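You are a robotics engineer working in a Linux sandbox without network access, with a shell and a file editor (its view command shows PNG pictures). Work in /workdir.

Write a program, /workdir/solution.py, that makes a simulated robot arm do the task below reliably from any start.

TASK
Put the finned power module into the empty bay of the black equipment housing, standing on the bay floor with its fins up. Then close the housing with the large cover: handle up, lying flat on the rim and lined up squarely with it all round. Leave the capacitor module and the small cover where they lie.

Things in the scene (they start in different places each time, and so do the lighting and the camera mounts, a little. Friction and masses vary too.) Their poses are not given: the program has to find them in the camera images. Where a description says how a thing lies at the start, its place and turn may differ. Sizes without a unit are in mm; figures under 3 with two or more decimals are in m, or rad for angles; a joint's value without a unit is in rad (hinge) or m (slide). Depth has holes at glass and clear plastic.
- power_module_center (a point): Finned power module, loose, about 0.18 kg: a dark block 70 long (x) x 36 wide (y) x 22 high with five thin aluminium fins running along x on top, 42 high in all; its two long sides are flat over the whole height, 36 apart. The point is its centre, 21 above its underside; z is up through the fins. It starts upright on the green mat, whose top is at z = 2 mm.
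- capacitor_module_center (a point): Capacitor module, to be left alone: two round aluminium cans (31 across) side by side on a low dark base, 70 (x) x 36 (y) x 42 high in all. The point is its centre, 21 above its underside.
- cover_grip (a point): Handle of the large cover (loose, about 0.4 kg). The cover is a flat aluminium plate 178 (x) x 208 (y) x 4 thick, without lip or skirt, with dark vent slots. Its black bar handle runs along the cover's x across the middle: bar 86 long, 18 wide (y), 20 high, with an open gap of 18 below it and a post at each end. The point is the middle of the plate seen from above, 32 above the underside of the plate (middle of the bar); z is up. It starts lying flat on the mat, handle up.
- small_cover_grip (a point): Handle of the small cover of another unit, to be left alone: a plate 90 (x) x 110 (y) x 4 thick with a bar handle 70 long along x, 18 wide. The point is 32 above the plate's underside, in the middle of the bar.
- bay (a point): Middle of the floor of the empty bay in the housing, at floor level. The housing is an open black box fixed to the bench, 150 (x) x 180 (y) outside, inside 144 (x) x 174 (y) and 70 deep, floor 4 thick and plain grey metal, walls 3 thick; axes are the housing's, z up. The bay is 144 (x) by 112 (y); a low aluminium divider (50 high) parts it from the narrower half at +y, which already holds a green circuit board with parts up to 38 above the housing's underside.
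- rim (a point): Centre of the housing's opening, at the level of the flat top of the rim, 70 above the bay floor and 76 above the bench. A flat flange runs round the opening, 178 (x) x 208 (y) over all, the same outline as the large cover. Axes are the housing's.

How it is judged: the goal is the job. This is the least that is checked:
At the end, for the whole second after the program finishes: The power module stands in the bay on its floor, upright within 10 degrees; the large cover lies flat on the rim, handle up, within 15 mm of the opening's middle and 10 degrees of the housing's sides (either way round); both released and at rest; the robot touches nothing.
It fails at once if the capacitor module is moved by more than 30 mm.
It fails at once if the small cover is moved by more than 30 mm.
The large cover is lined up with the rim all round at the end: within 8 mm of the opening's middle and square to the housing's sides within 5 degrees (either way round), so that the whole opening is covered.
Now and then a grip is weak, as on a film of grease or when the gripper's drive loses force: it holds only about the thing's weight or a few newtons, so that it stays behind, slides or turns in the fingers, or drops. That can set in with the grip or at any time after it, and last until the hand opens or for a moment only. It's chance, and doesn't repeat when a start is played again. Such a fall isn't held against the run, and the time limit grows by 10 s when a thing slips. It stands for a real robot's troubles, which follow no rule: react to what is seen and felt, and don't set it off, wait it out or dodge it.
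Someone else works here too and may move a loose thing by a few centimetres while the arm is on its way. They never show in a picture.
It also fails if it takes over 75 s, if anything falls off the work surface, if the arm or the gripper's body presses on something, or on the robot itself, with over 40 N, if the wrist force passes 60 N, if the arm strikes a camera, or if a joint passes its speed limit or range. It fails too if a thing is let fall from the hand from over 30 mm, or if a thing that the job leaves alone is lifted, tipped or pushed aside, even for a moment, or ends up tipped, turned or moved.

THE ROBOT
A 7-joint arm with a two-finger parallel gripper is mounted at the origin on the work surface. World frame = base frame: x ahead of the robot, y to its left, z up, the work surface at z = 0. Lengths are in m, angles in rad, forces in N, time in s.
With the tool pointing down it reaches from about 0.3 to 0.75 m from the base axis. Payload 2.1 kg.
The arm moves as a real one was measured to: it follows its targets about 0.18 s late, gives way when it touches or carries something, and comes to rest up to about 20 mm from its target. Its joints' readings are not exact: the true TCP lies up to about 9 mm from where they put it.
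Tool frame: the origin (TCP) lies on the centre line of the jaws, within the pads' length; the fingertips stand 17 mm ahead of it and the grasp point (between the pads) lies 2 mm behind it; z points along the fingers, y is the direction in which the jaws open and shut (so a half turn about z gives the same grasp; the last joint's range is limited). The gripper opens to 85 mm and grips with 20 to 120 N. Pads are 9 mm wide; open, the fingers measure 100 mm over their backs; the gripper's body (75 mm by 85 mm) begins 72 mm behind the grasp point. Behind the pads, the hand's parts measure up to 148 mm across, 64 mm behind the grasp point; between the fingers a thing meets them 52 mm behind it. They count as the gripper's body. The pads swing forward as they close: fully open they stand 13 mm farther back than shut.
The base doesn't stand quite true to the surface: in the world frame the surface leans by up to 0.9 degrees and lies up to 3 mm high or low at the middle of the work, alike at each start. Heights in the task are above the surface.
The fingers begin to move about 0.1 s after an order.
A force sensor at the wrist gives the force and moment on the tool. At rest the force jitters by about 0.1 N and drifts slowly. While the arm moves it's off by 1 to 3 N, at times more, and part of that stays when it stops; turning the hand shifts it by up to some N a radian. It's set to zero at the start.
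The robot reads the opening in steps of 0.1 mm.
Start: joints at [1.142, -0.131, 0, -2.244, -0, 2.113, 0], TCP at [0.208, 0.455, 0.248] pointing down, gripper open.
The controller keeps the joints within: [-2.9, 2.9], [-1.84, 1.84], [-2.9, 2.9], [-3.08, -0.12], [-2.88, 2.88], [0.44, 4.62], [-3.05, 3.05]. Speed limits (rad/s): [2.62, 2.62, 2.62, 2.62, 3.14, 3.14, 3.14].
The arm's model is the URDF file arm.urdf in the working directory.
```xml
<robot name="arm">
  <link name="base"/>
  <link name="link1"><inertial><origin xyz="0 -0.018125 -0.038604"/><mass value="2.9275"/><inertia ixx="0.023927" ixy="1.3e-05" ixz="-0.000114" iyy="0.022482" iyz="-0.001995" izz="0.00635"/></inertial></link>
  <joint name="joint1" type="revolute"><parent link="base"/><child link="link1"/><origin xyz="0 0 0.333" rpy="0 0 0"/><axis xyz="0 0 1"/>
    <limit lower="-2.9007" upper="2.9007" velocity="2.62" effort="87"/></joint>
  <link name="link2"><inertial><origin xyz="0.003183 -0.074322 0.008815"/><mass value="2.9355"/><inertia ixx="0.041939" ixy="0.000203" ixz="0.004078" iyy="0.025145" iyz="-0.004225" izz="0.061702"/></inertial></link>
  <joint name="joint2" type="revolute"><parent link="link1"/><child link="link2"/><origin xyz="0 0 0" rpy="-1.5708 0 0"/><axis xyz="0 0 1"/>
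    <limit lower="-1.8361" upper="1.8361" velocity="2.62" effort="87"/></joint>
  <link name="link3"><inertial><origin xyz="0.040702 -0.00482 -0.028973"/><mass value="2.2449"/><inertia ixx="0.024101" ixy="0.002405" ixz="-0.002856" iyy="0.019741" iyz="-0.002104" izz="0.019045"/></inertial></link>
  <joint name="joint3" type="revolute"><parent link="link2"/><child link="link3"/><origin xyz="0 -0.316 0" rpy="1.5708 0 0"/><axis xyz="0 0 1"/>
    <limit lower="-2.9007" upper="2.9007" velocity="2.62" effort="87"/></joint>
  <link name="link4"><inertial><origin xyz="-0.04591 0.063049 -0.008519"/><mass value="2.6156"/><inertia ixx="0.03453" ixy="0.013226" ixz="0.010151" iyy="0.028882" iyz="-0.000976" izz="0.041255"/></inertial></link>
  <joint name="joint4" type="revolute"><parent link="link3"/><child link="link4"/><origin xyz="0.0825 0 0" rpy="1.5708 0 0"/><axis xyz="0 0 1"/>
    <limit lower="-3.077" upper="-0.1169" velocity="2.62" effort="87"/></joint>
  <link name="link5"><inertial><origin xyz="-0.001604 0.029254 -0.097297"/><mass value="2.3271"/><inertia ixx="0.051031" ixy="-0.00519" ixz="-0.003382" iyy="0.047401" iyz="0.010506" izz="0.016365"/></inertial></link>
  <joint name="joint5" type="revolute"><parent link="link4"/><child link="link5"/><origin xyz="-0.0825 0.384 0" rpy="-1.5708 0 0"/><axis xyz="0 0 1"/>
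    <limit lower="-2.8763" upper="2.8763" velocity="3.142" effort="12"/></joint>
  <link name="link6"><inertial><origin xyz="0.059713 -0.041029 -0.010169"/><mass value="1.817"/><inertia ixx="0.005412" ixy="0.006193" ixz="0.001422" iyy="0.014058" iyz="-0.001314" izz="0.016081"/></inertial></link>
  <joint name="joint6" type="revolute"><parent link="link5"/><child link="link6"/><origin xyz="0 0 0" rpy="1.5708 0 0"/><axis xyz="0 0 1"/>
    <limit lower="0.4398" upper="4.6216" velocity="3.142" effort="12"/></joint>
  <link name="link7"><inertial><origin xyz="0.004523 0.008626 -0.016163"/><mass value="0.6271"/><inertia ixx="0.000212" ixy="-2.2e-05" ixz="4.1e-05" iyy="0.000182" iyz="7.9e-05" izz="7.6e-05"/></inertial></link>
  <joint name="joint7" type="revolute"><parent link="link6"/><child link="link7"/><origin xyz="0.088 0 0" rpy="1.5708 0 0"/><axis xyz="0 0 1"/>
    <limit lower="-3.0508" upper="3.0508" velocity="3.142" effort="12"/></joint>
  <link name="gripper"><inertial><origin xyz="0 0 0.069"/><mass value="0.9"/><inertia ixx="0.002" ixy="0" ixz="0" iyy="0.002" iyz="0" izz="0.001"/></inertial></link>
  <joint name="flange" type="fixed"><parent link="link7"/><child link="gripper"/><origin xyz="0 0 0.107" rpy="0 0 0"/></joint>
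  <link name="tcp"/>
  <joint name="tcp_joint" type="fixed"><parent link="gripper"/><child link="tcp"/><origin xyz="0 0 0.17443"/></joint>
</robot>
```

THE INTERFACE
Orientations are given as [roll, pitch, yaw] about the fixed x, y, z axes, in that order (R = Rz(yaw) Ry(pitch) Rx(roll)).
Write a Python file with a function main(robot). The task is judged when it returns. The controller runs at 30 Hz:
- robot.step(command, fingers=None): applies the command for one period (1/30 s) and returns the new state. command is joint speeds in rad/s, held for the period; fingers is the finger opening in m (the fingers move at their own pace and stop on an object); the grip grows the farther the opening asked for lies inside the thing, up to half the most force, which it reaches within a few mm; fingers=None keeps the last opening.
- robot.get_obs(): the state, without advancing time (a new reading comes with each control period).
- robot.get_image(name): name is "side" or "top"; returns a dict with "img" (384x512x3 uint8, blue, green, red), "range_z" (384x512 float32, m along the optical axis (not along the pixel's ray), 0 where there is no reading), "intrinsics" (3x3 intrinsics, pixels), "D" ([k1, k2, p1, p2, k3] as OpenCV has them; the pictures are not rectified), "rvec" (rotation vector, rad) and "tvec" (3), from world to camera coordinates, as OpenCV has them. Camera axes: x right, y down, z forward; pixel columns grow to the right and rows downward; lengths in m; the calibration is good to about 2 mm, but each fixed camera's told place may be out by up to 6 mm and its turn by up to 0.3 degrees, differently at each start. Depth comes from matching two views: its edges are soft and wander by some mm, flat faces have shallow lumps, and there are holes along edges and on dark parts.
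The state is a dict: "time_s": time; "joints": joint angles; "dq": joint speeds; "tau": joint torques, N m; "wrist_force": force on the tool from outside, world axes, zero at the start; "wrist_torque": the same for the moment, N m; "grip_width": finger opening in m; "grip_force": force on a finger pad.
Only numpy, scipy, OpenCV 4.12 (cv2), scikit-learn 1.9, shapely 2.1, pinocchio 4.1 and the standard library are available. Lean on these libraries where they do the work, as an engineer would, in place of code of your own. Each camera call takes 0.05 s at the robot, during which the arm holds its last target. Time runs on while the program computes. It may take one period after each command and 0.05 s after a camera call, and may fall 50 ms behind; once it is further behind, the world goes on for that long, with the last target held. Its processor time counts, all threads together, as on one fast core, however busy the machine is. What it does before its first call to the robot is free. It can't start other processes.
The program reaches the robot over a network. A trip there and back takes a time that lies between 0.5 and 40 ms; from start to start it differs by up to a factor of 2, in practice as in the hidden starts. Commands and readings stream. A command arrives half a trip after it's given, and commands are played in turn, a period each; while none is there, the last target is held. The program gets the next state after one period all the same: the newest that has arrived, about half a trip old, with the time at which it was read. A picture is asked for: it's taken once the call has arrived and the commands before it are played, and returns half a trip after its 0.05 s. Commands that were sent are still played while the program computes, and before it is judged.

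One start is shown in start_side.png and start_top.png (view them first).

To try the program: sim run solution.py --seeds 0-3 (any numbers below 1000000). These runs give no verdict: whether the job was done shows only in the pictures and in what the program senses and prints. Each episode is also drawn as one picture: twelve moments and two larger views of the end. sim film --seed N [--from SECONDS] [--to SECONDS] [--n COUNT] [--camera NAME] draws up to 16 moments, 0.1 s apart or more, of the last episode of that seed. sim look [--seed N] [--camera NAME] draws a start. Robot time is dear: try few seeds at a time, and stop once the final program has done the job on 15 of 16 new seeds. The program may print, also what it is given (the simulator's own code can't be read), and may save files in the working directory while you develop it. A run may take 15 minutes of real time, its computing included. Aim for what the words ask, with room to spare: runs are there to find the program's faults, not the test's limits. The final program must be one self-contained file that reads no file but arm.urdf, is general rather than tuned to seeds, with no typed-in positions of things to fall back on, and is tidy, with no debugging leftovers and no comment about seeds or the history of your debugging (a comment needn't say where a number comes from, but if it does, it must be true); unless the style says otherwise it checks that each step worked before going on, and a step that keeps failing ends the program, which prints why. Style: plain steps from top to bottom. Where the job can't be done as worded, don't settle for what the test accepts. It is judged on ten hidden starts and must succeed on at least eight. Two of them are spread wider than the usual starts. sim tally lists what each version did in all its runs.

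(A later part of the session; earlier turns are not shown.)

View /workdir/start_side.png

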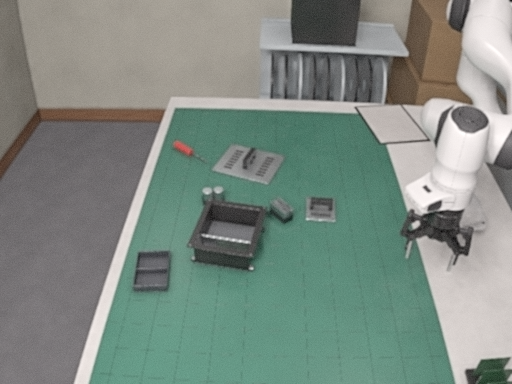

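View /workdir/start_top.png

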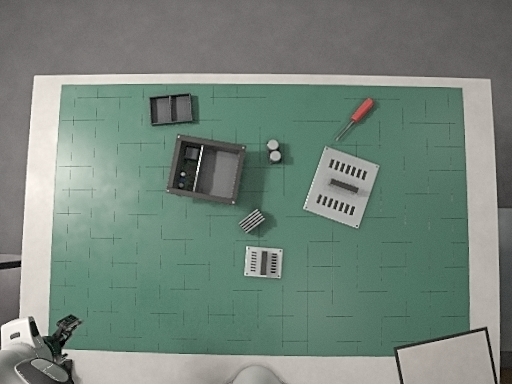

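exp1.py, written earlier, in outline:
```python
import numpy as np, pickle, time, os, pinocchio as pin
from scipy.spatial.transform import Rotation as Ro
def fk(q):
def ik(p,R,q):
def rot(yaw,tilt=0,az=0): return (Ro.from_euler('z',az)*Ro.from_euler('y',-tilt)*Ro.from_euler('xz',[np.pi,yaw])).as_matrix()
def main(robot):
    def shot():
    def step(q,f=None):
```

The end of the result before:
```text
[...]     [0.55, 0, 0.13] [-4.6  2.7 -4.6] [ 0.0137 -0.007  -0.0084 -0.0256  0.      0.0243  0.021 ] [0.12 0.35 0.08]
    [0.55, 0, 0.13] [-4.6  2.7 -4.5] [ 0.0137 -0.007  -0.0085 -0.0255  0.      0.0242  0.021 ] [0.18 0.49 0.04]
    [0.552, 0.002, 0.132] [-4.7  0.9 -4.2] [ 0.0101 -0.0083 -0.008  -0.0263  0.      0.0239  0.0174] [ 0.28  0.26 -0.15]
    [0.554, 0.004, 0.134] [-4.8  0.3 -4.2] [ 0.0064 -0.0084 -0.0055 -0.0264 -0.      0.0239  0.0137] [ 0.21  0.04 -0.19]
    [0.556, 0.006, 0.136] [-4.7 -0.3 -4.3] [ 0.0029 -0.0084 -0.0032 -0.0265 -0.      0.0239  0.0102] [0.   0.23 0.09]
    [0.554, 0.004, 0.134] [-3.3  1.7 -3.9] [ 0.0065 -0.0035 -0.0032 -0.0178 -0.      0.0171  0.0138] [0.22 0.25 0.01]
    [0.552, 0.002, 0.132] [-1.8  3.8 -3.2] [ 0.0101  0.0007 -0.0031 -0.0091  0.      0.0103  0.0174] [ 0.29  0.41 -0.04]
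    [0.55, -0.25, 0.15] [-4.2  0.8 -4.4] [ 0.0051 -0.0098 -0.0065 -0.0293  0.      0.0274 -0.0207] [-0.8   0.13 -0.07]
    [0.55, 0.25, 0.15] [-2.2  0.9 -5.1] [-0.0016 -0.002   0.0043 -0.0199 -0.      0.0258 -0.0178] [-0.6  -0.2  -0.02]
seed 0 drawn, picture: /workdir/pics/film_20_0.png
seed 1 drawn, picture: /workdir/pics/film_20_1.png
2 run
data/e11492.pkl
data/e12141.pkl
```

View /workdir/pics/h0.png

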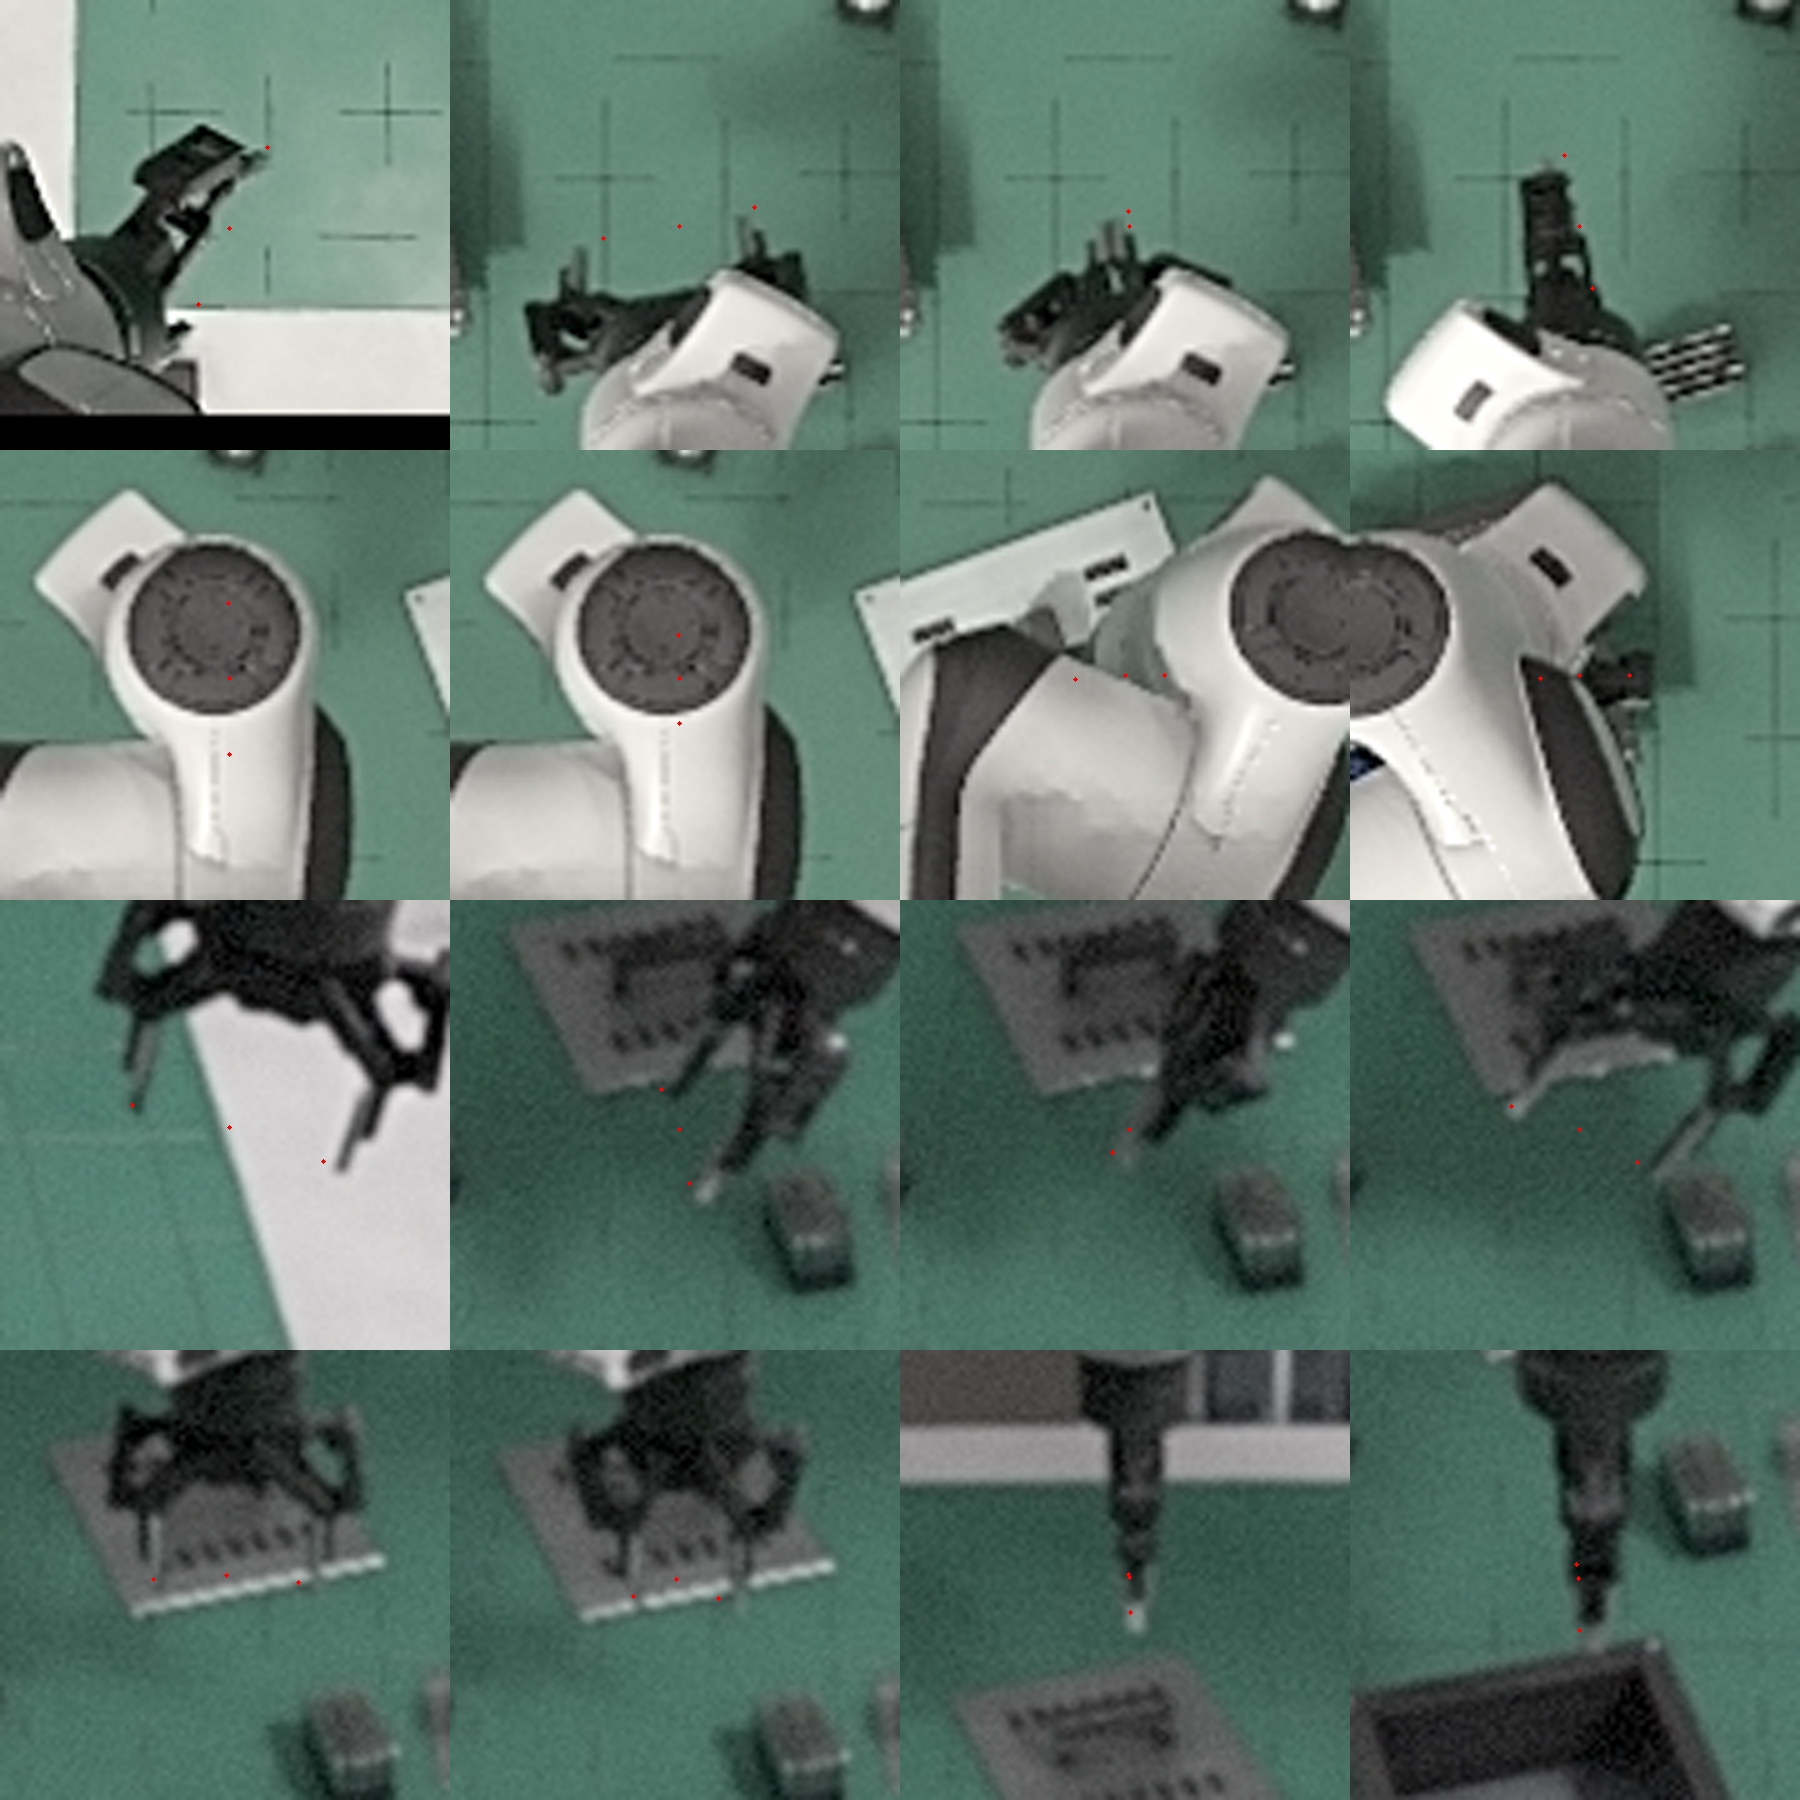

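```bash
cd /workdir; python - <<'E'
import pickle,glob,numpy as np,pinocchio as pin
from exp1 import fk
np.set_printoptions(suppress=True,linewidth=200)
log,shots=pickle.load(open(sorted(glob.glob('data/e*'))[0],'rb'))
for i,(q,o) in enumerate(log):
    if i%3==0 and (i<125 or 185<i<265 or 480<i):
        p,R=fk(q);a,B=fk(o['joints']);print(i,round(o['time_s'],2),(p*1e3).round(0),((a-p)*1e3).round(1),pin.log3(B@R.T).round(3),o['wrist_force'].round(1),o['wrist_torque'].round(2),round(o['grip_width'],4),round(o['grip_force'],1))
E
```

View /workdir/pics/h1.png

```text
0 0.23 [208. 455. 248.] [-0.2 -0.4 -2.8] [-0.006  0.003  0.   ] [ 0.  -0.1 -0. ] [-0.01  0.01 -0.01] 0.0854 0.0
3 0.33 [209. 455. 248.] [-1.5 -0.2 -2.3] [-0.007  0.003  0.003] [-0.  -0.1 -0.1] [-0.01  0.    0.  ] 0.0854 0.0
6 0.43 [214. 454. 246.] [-6.7  0.6 -0.5] [-0.013  0.006  0.013] [-0.1  0.1 -0.1] [0.01 0.01 0.02] 0.0854 0.0
9 0.53 [226. 452. 242.] [-17.3   2.3   3.3] [-0.025  0.012  0.033] [-1.   0.5  0.2] [-0.    0.07  0.01] 0.0854 0.0
12 0.63 [243. 448. 236.] [-30.3   5.8   8.5] [-0.038  0.019  0.059] [-1.4  0.6 -0.1] [0.01 0.1  0.02] 0.0854 0.0
15 0.73 [268. 441. 228.] [-42.8  11.4  13.6] [-0.049  0.027  0.084] [-1.5  1.  -0.7] [0.01 0.12 0.01] 0.0854 0.0
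18 0.83 [299. 430. 218.] [-53.5  19.   17.4] [-0.059  0.037  0.107] [-1.8  0.6  0.5] [-0.    0.12  0.01] 0.0854 0.0
21 0.93 [335. 414. 207.] [-61.6  28.6  19.4] [-0.067  0.048  0.127] [-1.6  0.9 -0. ] [-0.01  0.13  0.01] 0.0854 0.0
24 1.03 [373. 391. 196.] [-66.   39.7  19.8] [-0.071  0.059  0.143] [-1.3  0.2  1.2] [-0.03  0.12  0.01] 0.0854 0.0
27 1.13 [411. 361. 186.] [-66.   51.2  18.7] [-0.072  0.071  0.153] [-1.3  1.2 -0.5] [-0.08  0.15  0.02] 0.0854 0.0
30 1.23 [447. 326. 176.] [-61.4  61.4  16.4] [-0.069  0.08   0.158] [-0.2  1.2 -0.1] [-0.11  0.18  0.01] 0.0854 0.0
33 1.33 [477. 287. 168.] [-52.9  68.6  13.3] [-0.062  0.087  0.156] [1.2 0.6 0.5] [-0.17  0.22  0.01] 0.0854 0.0
36 1.43 [502. 247. 162.] [-42.1  71.5   9.7] [-0.053  0.09   0.148] [ 2.7  1.3 -1.8] [-0.22  0.29  0.  ] 0.0854 0.0
39 1.53 [521. 209. 157.] [-30.7  69.5   6.1] [-0.043  0.089  0.135] [-0.1  0.3 -0.2] [-0.25  0.34 -0.02] 0.0854 0.0
42 1.63 [533. 175. 154.] [-20.2  63.1   2.9] [-0.033  0.083  0.117] [-0.5  0.3 -1.3] [-0.25  0.41 -0.02] 0.0854 0.0
45 1.73 [541. 146. 152.] [-12.   53.3   0.2] [-0.024  0.074  0.097] [-0.2 -0.5 -1.1] [-0.28  0.52 -0.05] 0.0854 0.0
48 1.83 [546. 124. 151.] [-6.3 41.4 -1.6] [-0.017  0.062  0.074] [-0.2 -0.5  0.9] [-0.25  0.58 -0.04] 0.0854 0.0
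51 1.93 [549. 110. 150.] [-2.9 28.8 -2.9] [-0.011  0.049  0.051] [ 0.4 -0.5 -0.8] [-0.24  0.65 -0.06] 0.0854 0.0
54 2.03 [550. 103. 150.] [-1.2 17.1 -3.5] [-0.008  0.036  0.03 ] [-0.8 -0.6 -0.4] [-0.21  0.69 -0.07] 0.0854 0.0
57 2.13 [550. 100. 150.] [-0.5  7.9 -3.8] [-0.005  0.026  0.014] [-1.4 -0.1 -0.6] [-0.19  0.71 -0.04] 0.0854 0.0
60 2.23 [550. 100. 150.] [-0.4  2.7 -3.9] [-0.004  0.02   0.005] [-0.3 -0.4 -0.5] [-0.16  0.73 -0.04] 0.0854 0.0
63 2.33 [550. 100. 150.] [-0.4  1.7 -3.8] [-0.003  0.017  0.003] [-0.9  0.1 -0.2] [-0.1   0.73  0.  ] 0.0854 0.0
66 2.43 [550. 100. 150.] [-0.2  1.7 -3.6] [-0.003  0.017  0.003] [-0.9  0.3 -0.3] [-0.09  0.72  0.01] 0.0854 0.0
69 2.53 [550. 100. 150.] [-0.2  1.7 -3.6] [-0.003  0.017  0.003] [-0.7  0.2 -0.2] [-0.13  0.72 -0.02] 0.0854 0.0
72 2.63 [550. 100. 150.] [-0.2  1.7 -3.6] [-0.003  0.017  0.003] [-0.8  0.3 -0.3] [-0.1   0.72  0.02] 0.0854 0.0
75 2.73 [550. 100. 150.] [-0.2  1.7 -3.6] [-0.003  0.017  0.003] [-0.9  0.2 -0.4] [-0.12  0.72 -0.  ] 0.0854 0.0
78 2.83 [550. 100. 150.] [-0.2  1.7 -3.6] [-0.003  0.017  0.003] [-0.8  0.3 -0.4] [-0.1   0.71 -0.  ] 0.0854 0.0
81 2.93 [550. 100. 150.] [-0.2  1.7 -3.6] [-0.003  0.017  0.003] [-0.9  0.3 -0.2] [-0.11  0.72  0.01] 0.0854 0.0
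84 3.03 [550. 100. 150.] [-0.3  1.7 -3.7] [-0.003  0.017  0.003] [-0.7  0.3 -0.3] [-0.12  0.71  0.  ] 0.0854 0.0
87 3.13 [550. 100. 150.] [-0.2  1.7 -3.6] [-0.003  0.017  0.003] [-1.   0.3 -0.1] [-0.1   0.71  0.01] 0.0854 0.0
90 3.44 [550. 100. 150.] [-0.2  1.7 -3.6] [-0.003  0.017  0.003] [-0.9  0.2 -0.3] [-0.1   0.71 -0.  ] 0.0854 0.0
93 3.54 [550. 100. 150.] [-0.2  1.6 -3.6] [-0.003  0.017  0.003] [-0.7  0.3 -0.6] [-0.11  0.69  0.01] 0.0819 0.0
96 3.64 [550. 100. 150.] [-0.2  1.7 -3.6] [-0.003  0.016  0.003] [-0.6  0.3 -0.5] [-0.11  0.72  0.01] 0.067 0.0
99 3.74 [550. 100. 150.] [-0.2  1.7 -3.6] [-0.003  0.017  0.003] [-0.7  0.3 -0.4] [-0.11  0.72  0.01] 0.052 0.0
102 3.84 [550. 100. 150.] [-0.2  1.7 -3.6] [-0.003  0.017  0.003] [-0.8  0.2 -0.4] [-0.12  0.73  0.02] 0.037 0.0
105 3.94 [550. 100. 150.] [-0.2  1.7 -3.6] [-0.003  0.016  0.003] [-0.8  0.3 -0.4] [-0.1   0.71  0.  ] 0.0221 0.0
108 4.04 [550. 100. 150.] [-0.2  1.7 -3.6] [-0.003  0.017  0.003] [-0.9  0.3 -0.3] [-0.11  0.73  0.01] 0.0071 0.0
111 4.14 [550. 100. 150.] [-0.2  1.7 -3.6] [-0.003  0.017  0.003] [-0.8  0.4 -0.3] [-0.1   0.71  0.  ] 0.0 0.0
114 4.24 [550. 100. 150.] [-0.2  1.7 -3.6] [-0.003  0.017  0.003] [-0.8  0.4 -0.3] [-0.11  0.73 -0.  ] 0.0 0.0
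117 4.34 [550. 100. 150.] [-0.2  1.7 -3.6] [-0.003  0.017  0.003] [-0.8  0.3 -0.4] [-0.11  0.72 -0.01] 0.0 0.0
120 4.64 [550. 100. 150.] [-0.2  1.7 -3.6] [ 0.001  0.017 -0.003] [-0.9  0.3 -0.3] [-0.11  0.72  0.  ] 0.0 0.0
123 4.74 [550. 100. 150.] [-0.2  1.7 -3.6] [ 0.027  0.022 -0.043] [-0.8  0.2 -0.4] [-0.11  0.72  0.03] 0.0134 0.0
186 7.05 [550. 100. 150.] [-0.4  1.9 -3.4] [ 0.011  0.018 -0.017] [-0.2  0.4  0.1] [-0.19  0.72  0.  ] 0.085 0.0
189 7.15 [551.  98. 149.] [-1.3  3.5 -2.2] [ 0.013  0.008 -0.014] [-0.2  0.4  0.2] [-0.19  0.73  0.01] 0.085 0.0
192 7.25 [553.  95. 146.] [-3.4  7.1  0.5] [ 0.016 -0.015 -0.008] [-0.3  0.4  0.2] [-0.19  0.71  0.01] 0.085 0.0
195 7.35 [556.  89. 142.] [-7.3 12.3  3.3] [ 0.021 -0.047  0.002] [-0.8  0.4  0.6] [-0.15  0.69  0.02] 0.085 0.0
198 7.45 [560.  80. 137.] [-13.1  17.    3.7] [ 0.024 -0.074  0.012] [-0.5  0.8  0.6] [-0.14  0.74  0.03] 0.085 0.0
201 7.55 [562.  69. 132.] [-16.5  20.9   3.9] [ 0.025 -0.095  0.019] [-1.   0.2  0.1] [-0.14  0.67  0.02] 0.085 0.0
204 7.65 [564.  57. 128.] [-16.5  23.7   3.8] [ 0.023 -0.112  0.022] [-0.8  0.1  0.3] [-0.11  0.6   0.01] 0.085 0.0
207 7.75 [564.  44. 125.] [-14.2  25.4   2.8] [ 0.02  -0.122  0.024] [-0.5 -0.2  0.9] [-0.1   0.49  0.  ] 0.085 0.0
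210 7.85 [562.  32. 124.] [-11.1  25.3   0.8] [ 0.016 -0.124  0.023] [-0.5  1.1  0. ] [-0.08  0.41  0.01] 0.085 0.0
213 7.95 [559.  21. 125.] [-8.  23.5 -1.6] [ 0.011 -0.117  0.02 ] [1.  0.7 0.6] [-0.08  0.31 -0.01] 0.085 0.0
216 8.05 [556.  12. 126.] [-5.8 20.2 -3.6] [ 0.006 -0.102  0.015] [-0.2  1.  -0.6] [-0.08  0.22  0.  ] 0.085 0.0
219 8.15 [553.   6. 128.] [-4.6 15.8 -4.6] [ 0.003 -0.082  0.008] [ 0.8 -0.4  0.1] [-0.09  0.14  0.01] 0.085 0.0
222 8.25 [551.   2. 129.] [-4.3 11.  -4.6] [ 0.    -0.058 -0.   ] [-0.1  0.2 -0. ] [-0.09  0.08 -0.01] 0.085 0.0
225 8.35 [550.   0. 130.] [-4.6  6.7 -3.9] [-0.001 -0.035 -0.008] [0.1 0.1 0. ] [-0.09  0.04  0.  ] 0.085 0.0
228 8.45 [550.   0. 130.] [-4.8  3.7 -3.3] [-0.001 -0.018 -0.014] [ 0.7  0.2 -0.1] [-0.08  0.02 -0.  ] 0.085 0.0
231 8.55 [550.   0. 130.] [-4.6  2.7 -3.4] [-0.001 -0.01  -0.016] [0.3 0.3 0.1] [-0.07  0.01  0.  ] 0.085 0.0
234 8.65 [550.   0. 130.] [-4.4  2.6 -3.9] [-0.001 -0.007 -0.016] [ 0.1  0.3 -0.1] [-0.08  0.01 -0.01] 0.085 0.0
237 8.75 [550.   0. 130.] [-4.5  2.7 -4.4] [-0.001 -0.006 -0.016] [ 0.2  0.4 -0. ] [-0.04  0.02 -0.  ] 0.085 0.0
240 8.85 [550.   0. 130.] [-4.6  2.7 -4.6] [-0.001 -0.006 -0.016] [ 0.2  0.5 -0. ] [-0.03 -0.    0.01] 0.085 0.0
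243 8.95 [550.   0. 130.] [-4.6  2.7 -4.6] [-0.001 -0.006 -0.016] [0.1 0.4 0. ] [-0.05  0.01 -0.  ] 0.085 0.0
246 9.05 [550.   0. 130.] [-4.6  2.6 -4.6] [-0.001 -0.006 -0.016] [ 0.2  0.3 -0. ] [-0.04  0.01  0.  ] 0.085 0.0
249 9.15 [550.   0. 130.] [-4.6  2.7 -4.5] [-0.001 -0.006 -0.016] [0.2 0.4 0.1] [-0.06  0.01 -0.01] 0.085 0.0
252 9.25 [550.   0. 130.] [-4.6  2.7 -4.5] [-0.001 -0.006 -0.016] [0.3 0.5 0. ] [-0.05  0.01 -0.  ] 0.085 0.0
255 9.35 [550.   0. 130.] [-4.6  2.7 -4.6] [-0.001 -0.006 -0.016] [0.1 0.4 0.1] [-0.05 -0.    0.  ] 0.085 0.0
258 9.45 [550.   0. 130.] [-4.6  2.7 -4.6] [-0.001 -0.006 -0.016] [0.1 0.4 0.1] [-0.05  0.01 -0.  ] 0.085 0.0
261 9.75 [550.   0. 130.] [-4.6  2.7 -4.6] [-0.001 -0.006 -0.016] [0.2 0.4 0.2] [-0.05  0.01 -0.  ] 0.085 0.0
264 9.85 [550.   0. 130.] [-4.6  2.7 -4.5] [-0.001 -0.006 -0.016] [ 0.1  0.4 -0. ] [-0.05  0.   -0.  ] 0.0716 0.0
483 17.56 [ 592. -122.  150.] [-20.7 -63.9  -4.3] [-0.003 -0.008  0.016] [-0.3 -0.5 -0.7] [-0.08  0.   -0.01] 0.05 0.0
486 17.66 [599. -79. 150.] [-17.4 -72.7  -4.4] [-0.002 -0.008  0.017] [-1.  -0.7 -0.2] [-0.06 -0.02 -0.01] 0.05 0.0
489 17.76 [603. -32. 150.] [-12.1 -78.7  -4.5] [-0.002 -0.009  0.018] [-0.4 -0.6  0.2] [-0.02 -0.05 -0.  ] 0.05 0.0
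492 17.86 [604.  16. 150.] [ -5.4 -81.2  -4.6] [-0.    -0.009  0.018] [ 1.5 -0.2  0.9] [-0.02 -0.07  0.  ] 0.05 0.0
495 17.96 [601.  64. 150.] [  1.5 -80.1  -4.8] [ 0.001 -0.009  0.019] [ 0.3  0.3 -0.4] [ 0.02 -0.07 -0.  ] 0.05 0.0
498 18.06 [594. 108. 150.] [  7.5 -75.2  -4.9] [ 0.002 -0.009  0.02 ] [ 0.5  1.3 -0. ] [ 0.05 -0.07 -0.  ] 0.05 0.0
501 18.16 [586. 148. 150.] [ 11.8 -67.2  -5. ] [ 0.003 -0.009  0.021] [-0.   0.8  0.1] [ 0.07 -0.06 -0.01] 0.05 0.0
504 18.26 [576. 182. 150.] [ 13.7 -56.9  -5. ] [ 0.003 -0.009  0.022] [0.4 1.2 0.7] [ 0.1  -0.03  0.01] 0.05 0.0
507 18.36 [567. 209. 150.] [ 13.3 -45.1  -5. ] [ 0.004 -0.008  0.023] [-0.3  0.7  0.1] [ 0.13 -0.03 -0.01] 0.05 0.0
510 18.46 [559. 228. 150.] [ 10.8 -32.7  -5. ] [ 0.004 -0.008  0.023] [-0.8  0.9  0.1] [0.13 0.   0.  ] 0.05 0.0
513 18.56 [554. 241. 150.] [  7.1 -20.9  -5.1] [ 0.005 -0.007  0.024] [-1.3  0.8  0.2] [ 0.13 -0.01 -0.01] 0.05 0.0
516 18.66 [551. 248. 150.] [  2.9 -10.5  -5.1] [ 0.005 -0.007  0.024] [-0.9  0.7 -0.2] [ 0.13  0.03 -0.  ] 0.05 0.0
519 18.76 [550. 250. 150.] [-0.6 -2.6 -5.1] [ 0.005 -0.007  0.023] [-0.9  0.8  0.3] [ 0.1   0.02 -0.  ] 0.05 0.0
522 18.86 [550. 250. 150.] [-2.4  1.4 -5.1] [ 0.005 -0.007  0.022] [-0.9  0.5  0.2] [ 0.09  0.01 -0.  ] 0.05 0.0
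525 18.96 [550. 250. 150.] [-2.6  1.7 -5.1] [ 0.005 -0.007  0.022] [-0.5 -0.3 -0. ] [ 0.03 -0.01 -0.01] 0.05 0.0
528 19.06 [550. 250. 150.] [-2.4  1.3 -5.1] [ 0.004 -0.007  0.021] [-0.6 -0.2 -0.1] [ 0.02 -0.02 -0.01] 0.05 0.0
531 19.16 [550. 250. 150.] [-2.2  1.  -5.1] [ 0.004 -0.007  0.02 ] [-0.6 -0.3 -0. ] [ 0.02 -0.02  0.01] 0.05 0.0
534 19.26 [550. 250. 150.] [-2.2  0.9 -5.2] [ 0.004 -0.007  0.02 ] [-0.6 -0.3 -0.1] [ 0.02 -0.02 -0.  ] 0.05 0.0
537 19.36 [550. 250. 150.] [-2.3  0.9 -5.2] [ 0.004 -0.007  0.02 ] [-0.7 -0.1 -0. ] [ 0.03 -0.   -0.  ] 0.05 0.0
540 19.46 [550. 250. 150.] [-2.2  0.9 -5.1] [ 0.004 -0.007  0.02 ] [-0.5 -0.2  0. ] [ 0.04 -0.02 -0.  ] 0.05 0.0
543 19.56 [550. 250. 150.] [-2.2  1.  -5.1] [ 0.004 -0.007  0.02 ] [-0.6 -0.2 -0. ] [ 0.03 -0.02 -0.  ] 0.05 0.0
546 19.66 [550. 250. 150.] [-2.2  0.9 -5.1] [ 0.004 -0.007  0.02 ] [-0.6 -0.3  0.1] [ 0.05 -0.03 -0.  ] 0.05 0.0
549 19.76 [550. 250. 150.] [-2.2  1.  -5.1] [ 0.004 -0.007  0.02 ] [-0.6 -0.2 -0. ] [ 0.03 -0.01  0.  ] 0.05 0.0
```

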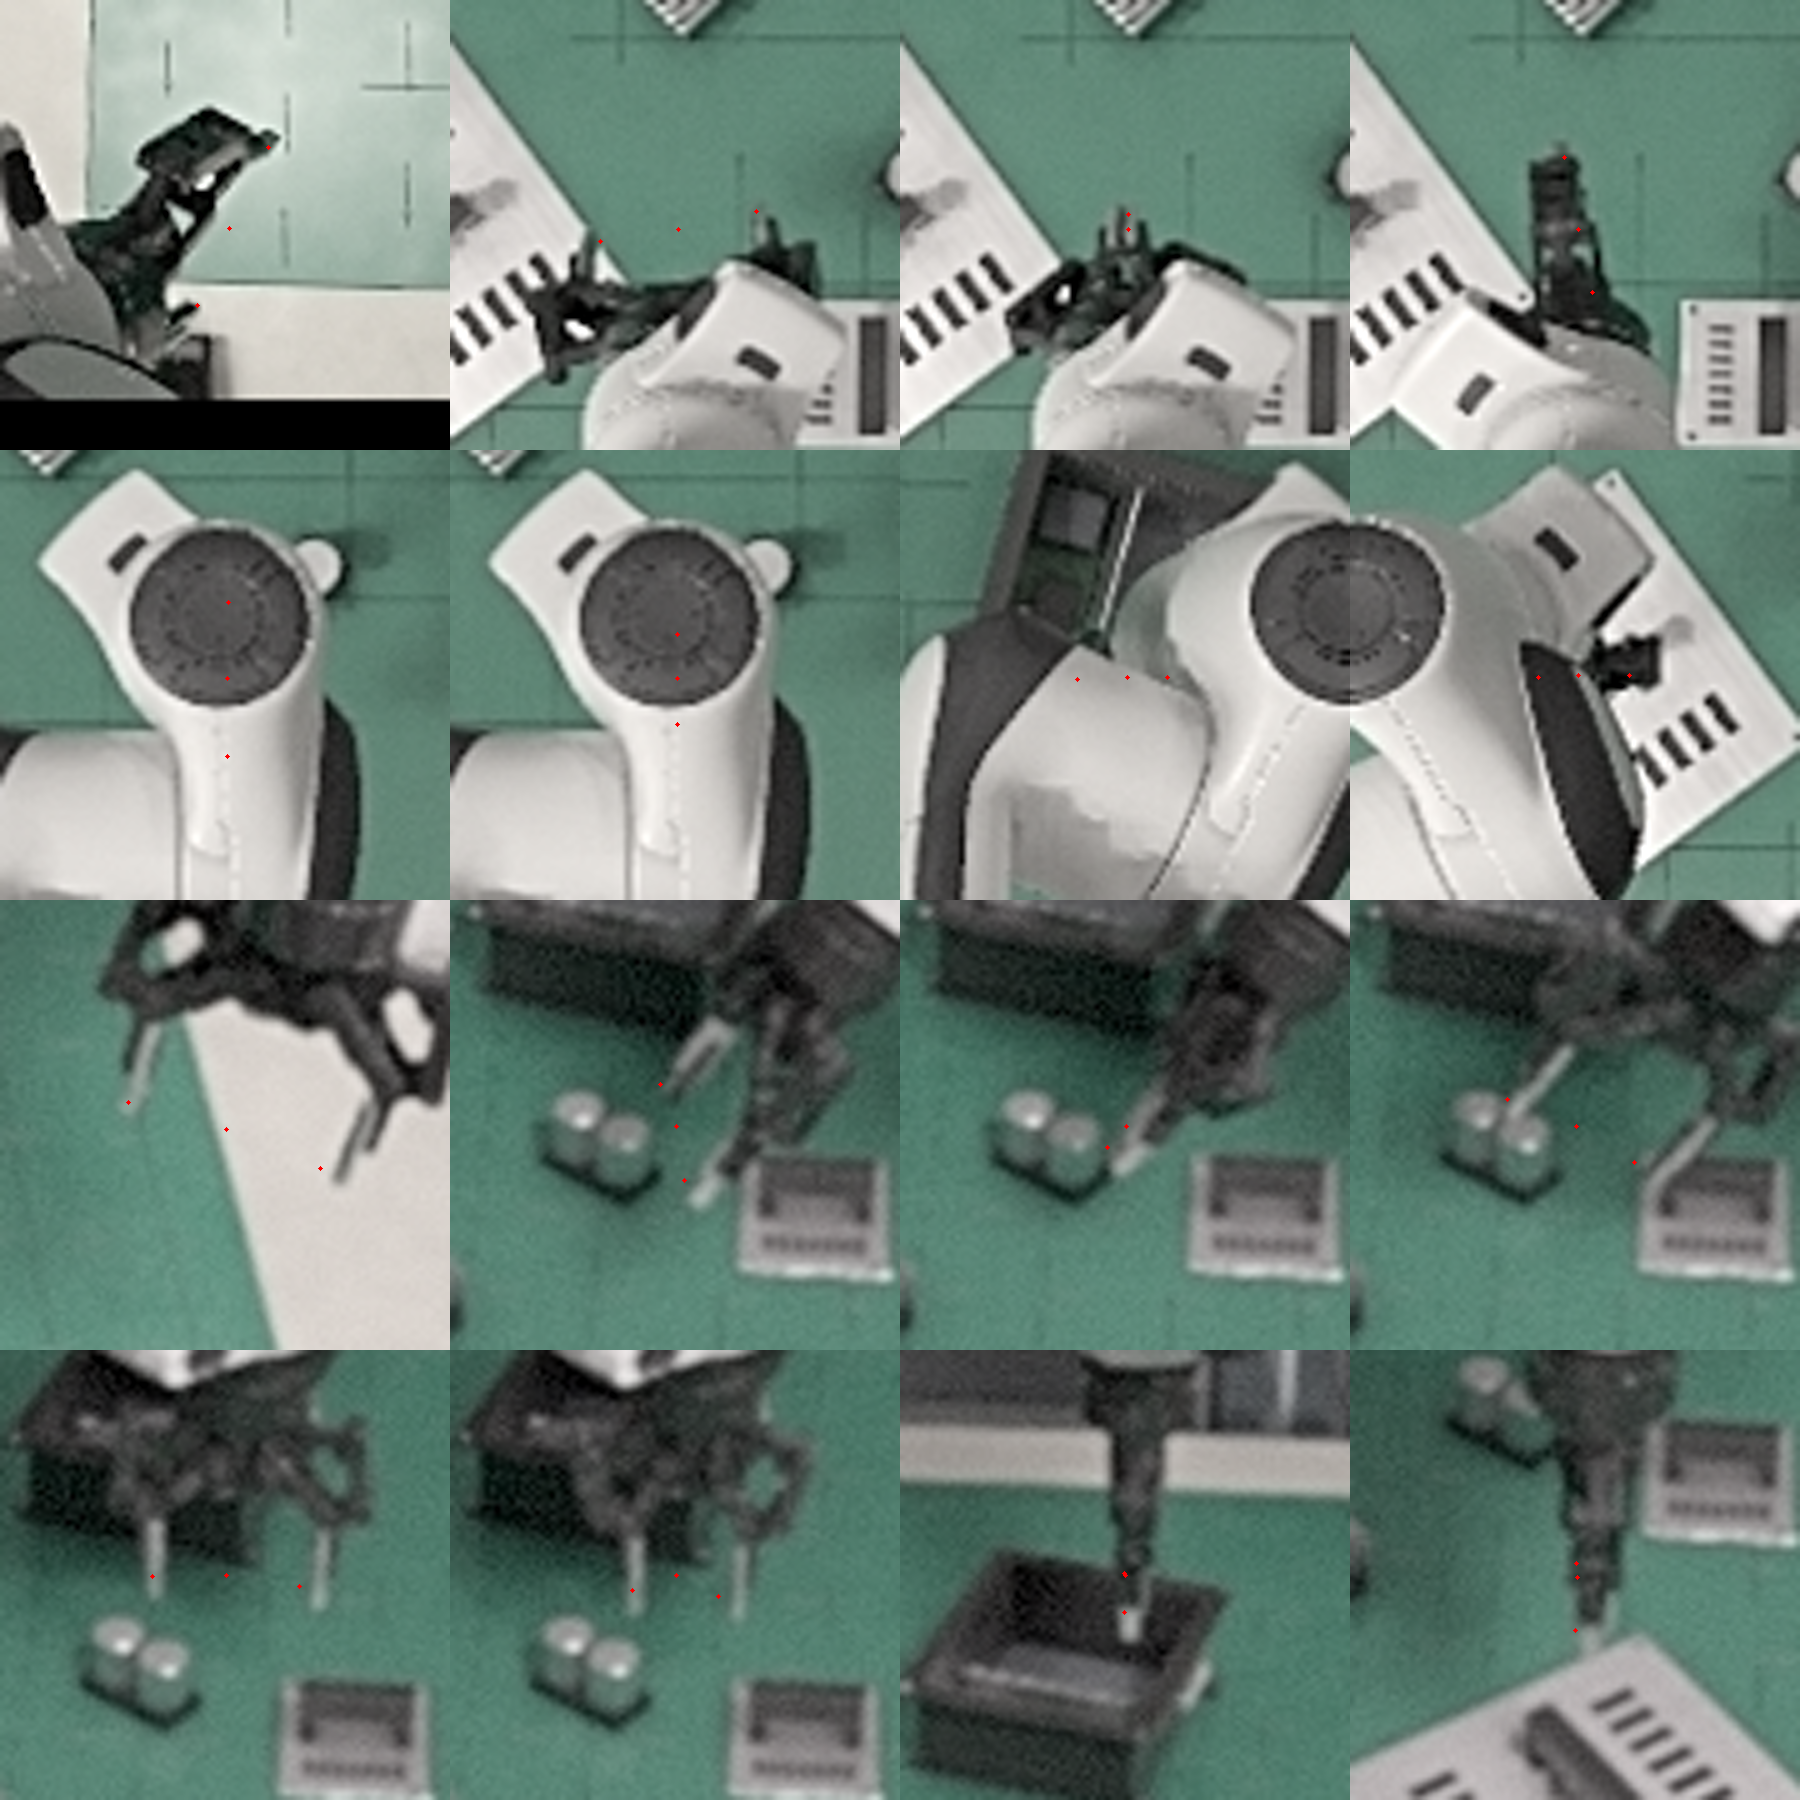

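```bash
cd /workdir; cat > p1.py <<'E'
import pickle,glob,cv2,numpy as np,time
fs=sorted(glob.glob('data/c*.pkl'),key=lambda s:int(s[6:].split('_')[0]))
rows=[]
for fn in fs:
    fr=pickle.load(open(fn,'rb'))['top'][:3];f=fr[0]
    img=np.mean([g['img'] for g in fr],0).astype('f4');D=np.array([g['range_z'] for g in fr]);n=(D>0).sum(0);d=D.sum(0)/np.maximum(n,1)
    u,v=np.meshgrid(np.arange(512.),np.arange(384.));R=cv2.Rodrigues(f['rvec'])[0];C=-R.T@f['tvec']
    ray=np.dstack([cv2.undistortPoints(np.stack([u,v],-1).reshape(-1,1,2),f['intrinsics'],f['D']).reshape(384,512,2),np.ones((384,512))])@R
    b,g,r=cv2.split(img);gr=(g-r)/(g+r+20)
    P=C+ray*d[...,None];m=(gr>.08)&(n>0)&(abs(P[...,2])<.03)
    A=np.dstack([np.ones_like(u),u/512,v/384]);ex=(.002-C[2])/ray[...,2]
    co=np.linalg.lstsq(A[m],ex[m]/d[m],rcond=None)[0];
    pl=np.linalg.lstsq(np.c_[np.ones(m.sum()),P[m][:,:2]-[.55,0]],P[m][:,2],rcond=None)[0]
    P=C+ray*(d*(A@co))[...,None];h=np.where(n>0,P[...,2],0)
    print(pl.round(4),np.std(h[m]).round(4),np.percentile(gr[m],[1,50,99]).round(2))
    N,L,S,ce=cv2.connectedComponentsWithStats(((h>.022)&(abs(P[...,1])<.45)&(P[...,0]>.3)).astype('u1'))
    out=[]
    for i in range(1,N):
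        if 40<S[i,4]<800:
            q=P[L==i];rc=cv2.minAreaRect(q[:,:2].astype('f4'));print('   ',S[i,4],np.round(rc[0],3),np.round(sorted(rc[1]),3),np.percentile(q[:,2],80).round(3))
            if min(rc[1])>.029 and np.percentile(q[:,2],80)>.033:
                x,y=ce[i].astype(int);sl=np.s_[y-22:y+22,x-22:x+22]
                out+=[img[sl].astype('u1'),cv2.cvtColor(np.clip(gr[sl]*800+40,0,255).astype('u1'),8),cv2.applyColorMap(np.clip(h[sl]*4000,0,255).astype('u1'),20)]
    out=(out+[np.zeros((44,44,3),'u1')]*6)[:6];rows.append(np.hstack(out))
cv2.imwrite('pics/m.png',cv2.resize(np.hstack([np.vstack(rows[:8]),np.vstack(rows[8:])]),None,fx=3.6,fy=3.6,interpolation=cv2.INTER_CUBIC))
E
python p1.py
```

View /workdir/pics/m.png

```text
[ 0.0031 -0.0081 -0.0009] 0.0025 [0.09 0.16 0.19]
    107 [ 0.861 -0.323] [0.016 0.081] 0.028
    191 [0.737 0.005] [0.035 0.067] 0.042
    198 [0.619 0.091] [0.032 0.065] 0.033
    222 [ 0.521 -0.247] [0.026 0.088] 0.041
    143 [ 0.452 -0.006] [0.018 0.081] 0.041
[ 0.0063 -0.0128  0.004 ] 0.0025 [0.09 0.15 0.18]
    123 [ 0.867 -0.25 ] [0.02  0.081] 0.027
    226 [ 0.722 -0.009] [0.038 0.071] 0.043
    206 [ 0.556 -0.239] [0.026 0.087] 0.042
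    249 [0.47  0.051] [0.037 0.066] 0.033
    153 [0.37  0.008] [0.023 0.07 ] 0.043
[ 0.0137 -0.0109 -0.0001] 0.0023 [0.08 0.15 0.18]
    115 [ 0.842 -0.276] [0.015 0.086] 0.026
    284 [0.713 0.097] [0.041 0.07 ] 0.035
    201 [ 0.605 -0.04 ] [0.034 0.065] 0.041
    202 [0.547 0.274] [0.023 0.087] 0.043
    132 [ 0.468 -0.003] [0.018 0.065] 0.04
[ 0.0069 -0.0112 -0.0049] 0.0025 [0.09 0.15 0.18]
    87 [ 0.881 -0.24 ] [0.016 0.072] 0.026
    201 [ 0.735 -0.01 ] [0.036 0.066] 0.043
    130 [0.577 0.035] [0.019 0.074] 0.039
    256 [ 0.542 -0.089] [0.035 0.07 ] 0.033
    201 [0.436 0.292] [0.026 0.088] 0.04
[ 0.0032 -0.0073 -0.0023] 0.0025 [0.09 0.15 0.18]
    95 [ 0.882 -0.32 ] [0.019 0.07 ] 0.028
    153 [ 0.742 -0.001] [0.021 0.078] 0.04
    206 [ 0.56  -0.024] [0.033 0.067] 0.043
    230 [ 0.482 -0.076] [0.032 0.072] 0.032
    206 [0.435 0.263] [0.022 0.093] 0.041
[ 0.0013 -0.0113 -0.0011] 0.0027 [0.08 0.15 0.19]
    71 [ 0.865 -0.348] [0.012 0.068] 0.026
    187 [0.667 0.025] [0.033 0.066] 0.041
    274 [0.568 0.009] [0.038 0.069] 0.034
    217 [0.475 0.32 ] [0.026 0.095] 0.042
    156 [ 0.428 -0.001] [0.022 0.073] 0.04
[ 0.     -0.0126 -0.0012] 0.0027 [0.09 0.15 0.18]
    79 [ 0.872 -0.225] [0.016 0.075] 0.027
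    143 [0.682 0.015] [0.021 0.069] 0.041
    188 [ 0.578 -0.202] [0.024 0.088] 0.042
    216 [0.532 0.047] [0.032 0.071] 0.044
    219 [ 0.451 -0.053] [0.033 0.068] 0.032
[ 0.0038 -0.01   -0.0056] 0.0025 [0.1  0.15 0.17]
    79 [ 0.881 -0.356] [0.015 0.068] 0.025
    298 [ 0.654 -0.032] [0.041 0.076] 0.034
    230 [0.531 0.344] [0.026 0.093] 0.042
    147 [0.544 0.049] [0.022 0.065] 0.04
    209 [ 0.399 -0.037] [0.032 0.066] 0.043
[ 0.0123 -0.0113 -0.0012] 0.0024 [0.09 0.15 0.18]
    92 [ 0.899 -0.323] [0.016 0.073] 0.027
    253 [ 0.661 -0.097] [0.036 0.071] 0.035
    136 [0.584 0.044] [0.021 0.067] 0.043
    178 [ 0.429 -0.131] [0.021 0.087] 0.041
    212 [0.392 0.023] [0.03  0.072] 0.042
[ 0.0028 -0.0099 -0.0015] 0.0025 [0.08 0.15 0.17]
    87 [ 0.848 -0.271] [0.016 0.071] 0.027
    267 [0.623 0.122] [0.037 0.074] 0.032
    218 [0.571 0.023] [0.036 0.071] 0.043
    203 [ 0.508 -0.185] [0.025 0.087] 0.041
    156 [0.44  0.014] [0.024 0.071] 0.041
[ 0.0085 -0.0147 -0.0027] 0.0025 [0.09 0.15 0.19]
    104 [ 0.853 -0.337] [0.017 0.082] 0.028
    175 [0.697 0.033] [0.033 0.064] 0.042
    247 [ 0.513 -0.106] [0.041 0.063] 0.032
    147 [0.434 0.006] [0.021 0.07 ] 0.041
    231 [0.444 0.354] [0.028 0.094] 0.041
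[ 0.0053 -0.0121  0.0024] 0.0025 [0.09 0.15 0.18]
    97 [ 0.86  -0.289] [0.02  0.074] 0.026
    207 [0.671 0.007] [0.032 0.072] 0.044
    234 [ 0.513 -0.074] [0.036 0.067] 0.033
    216 [0.493 0.21 ] [0.024 0.091] 0.043
    141 [ 0.401 -0.003] [0.024 0.071] 0.041
[-0.0026 -0.0086  0.002 ] 0.0025 [0.09 0.15 0.18]
    118 [ 0.858 -0.276] [0.018 0.077] 0.028
    173 [ 0.688 -0.005] [0.028 0.065] 0.042
    133 [0.552 0.083] [0.018 0.072] 0.04
    261 [ 0.507 -0.053] [0.039 0.067] 0.035
    214 [0.451 0.273] [0.025 0.094] 0.042
[ 0.0088 -0.0074 -0.0012] 0.0024 [0.08 0.14 0.17]
    106 [ 0.872 -0.282] [0.014 0.082] 0.026
    144 [ 0.708 -0.042] [0.018 0.078] 0.041
    203 [ 0.598 -0.35 ] [0.023 0.094] 0.043
    241 [0.579 0.056] [0.035 0.07 ] 0.035
    192 [0.463 0.044] [0.031 0.067] 0.044
[ 0.0082 -0.0117 -0.0023] 0.0025 [0.09 0.15 0.19]
    110 [ 0.882 -0.254] [0.017 0.078] 0.026
    185 [ 0.693 -0.027] [0.031 0.072] 0.043
    178 [0.661 0.095] [0.026 0.075] 0.042
    223 [ 0.653 -0.188] [0.027 0.094] 0.042
    275 [0.544 0.072] [0.041 0.069] 0.033
[ 0.0013 -0.0139  0.0008] 0.0025 [0.08 0.14 0.17]
    96 [ 0.867 -0.271] [0.016 0.079] 0.026
    272 [ 0.64  -0.039] [0.042 0.071] 0.036
    187 [0.597 0.063] [0.031 0.071] 0.043
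    201 [0.519 0.235] [0.025 0.087] 0.042
    147 [0.459 0.016] [0.022 0.073] 0.04
```

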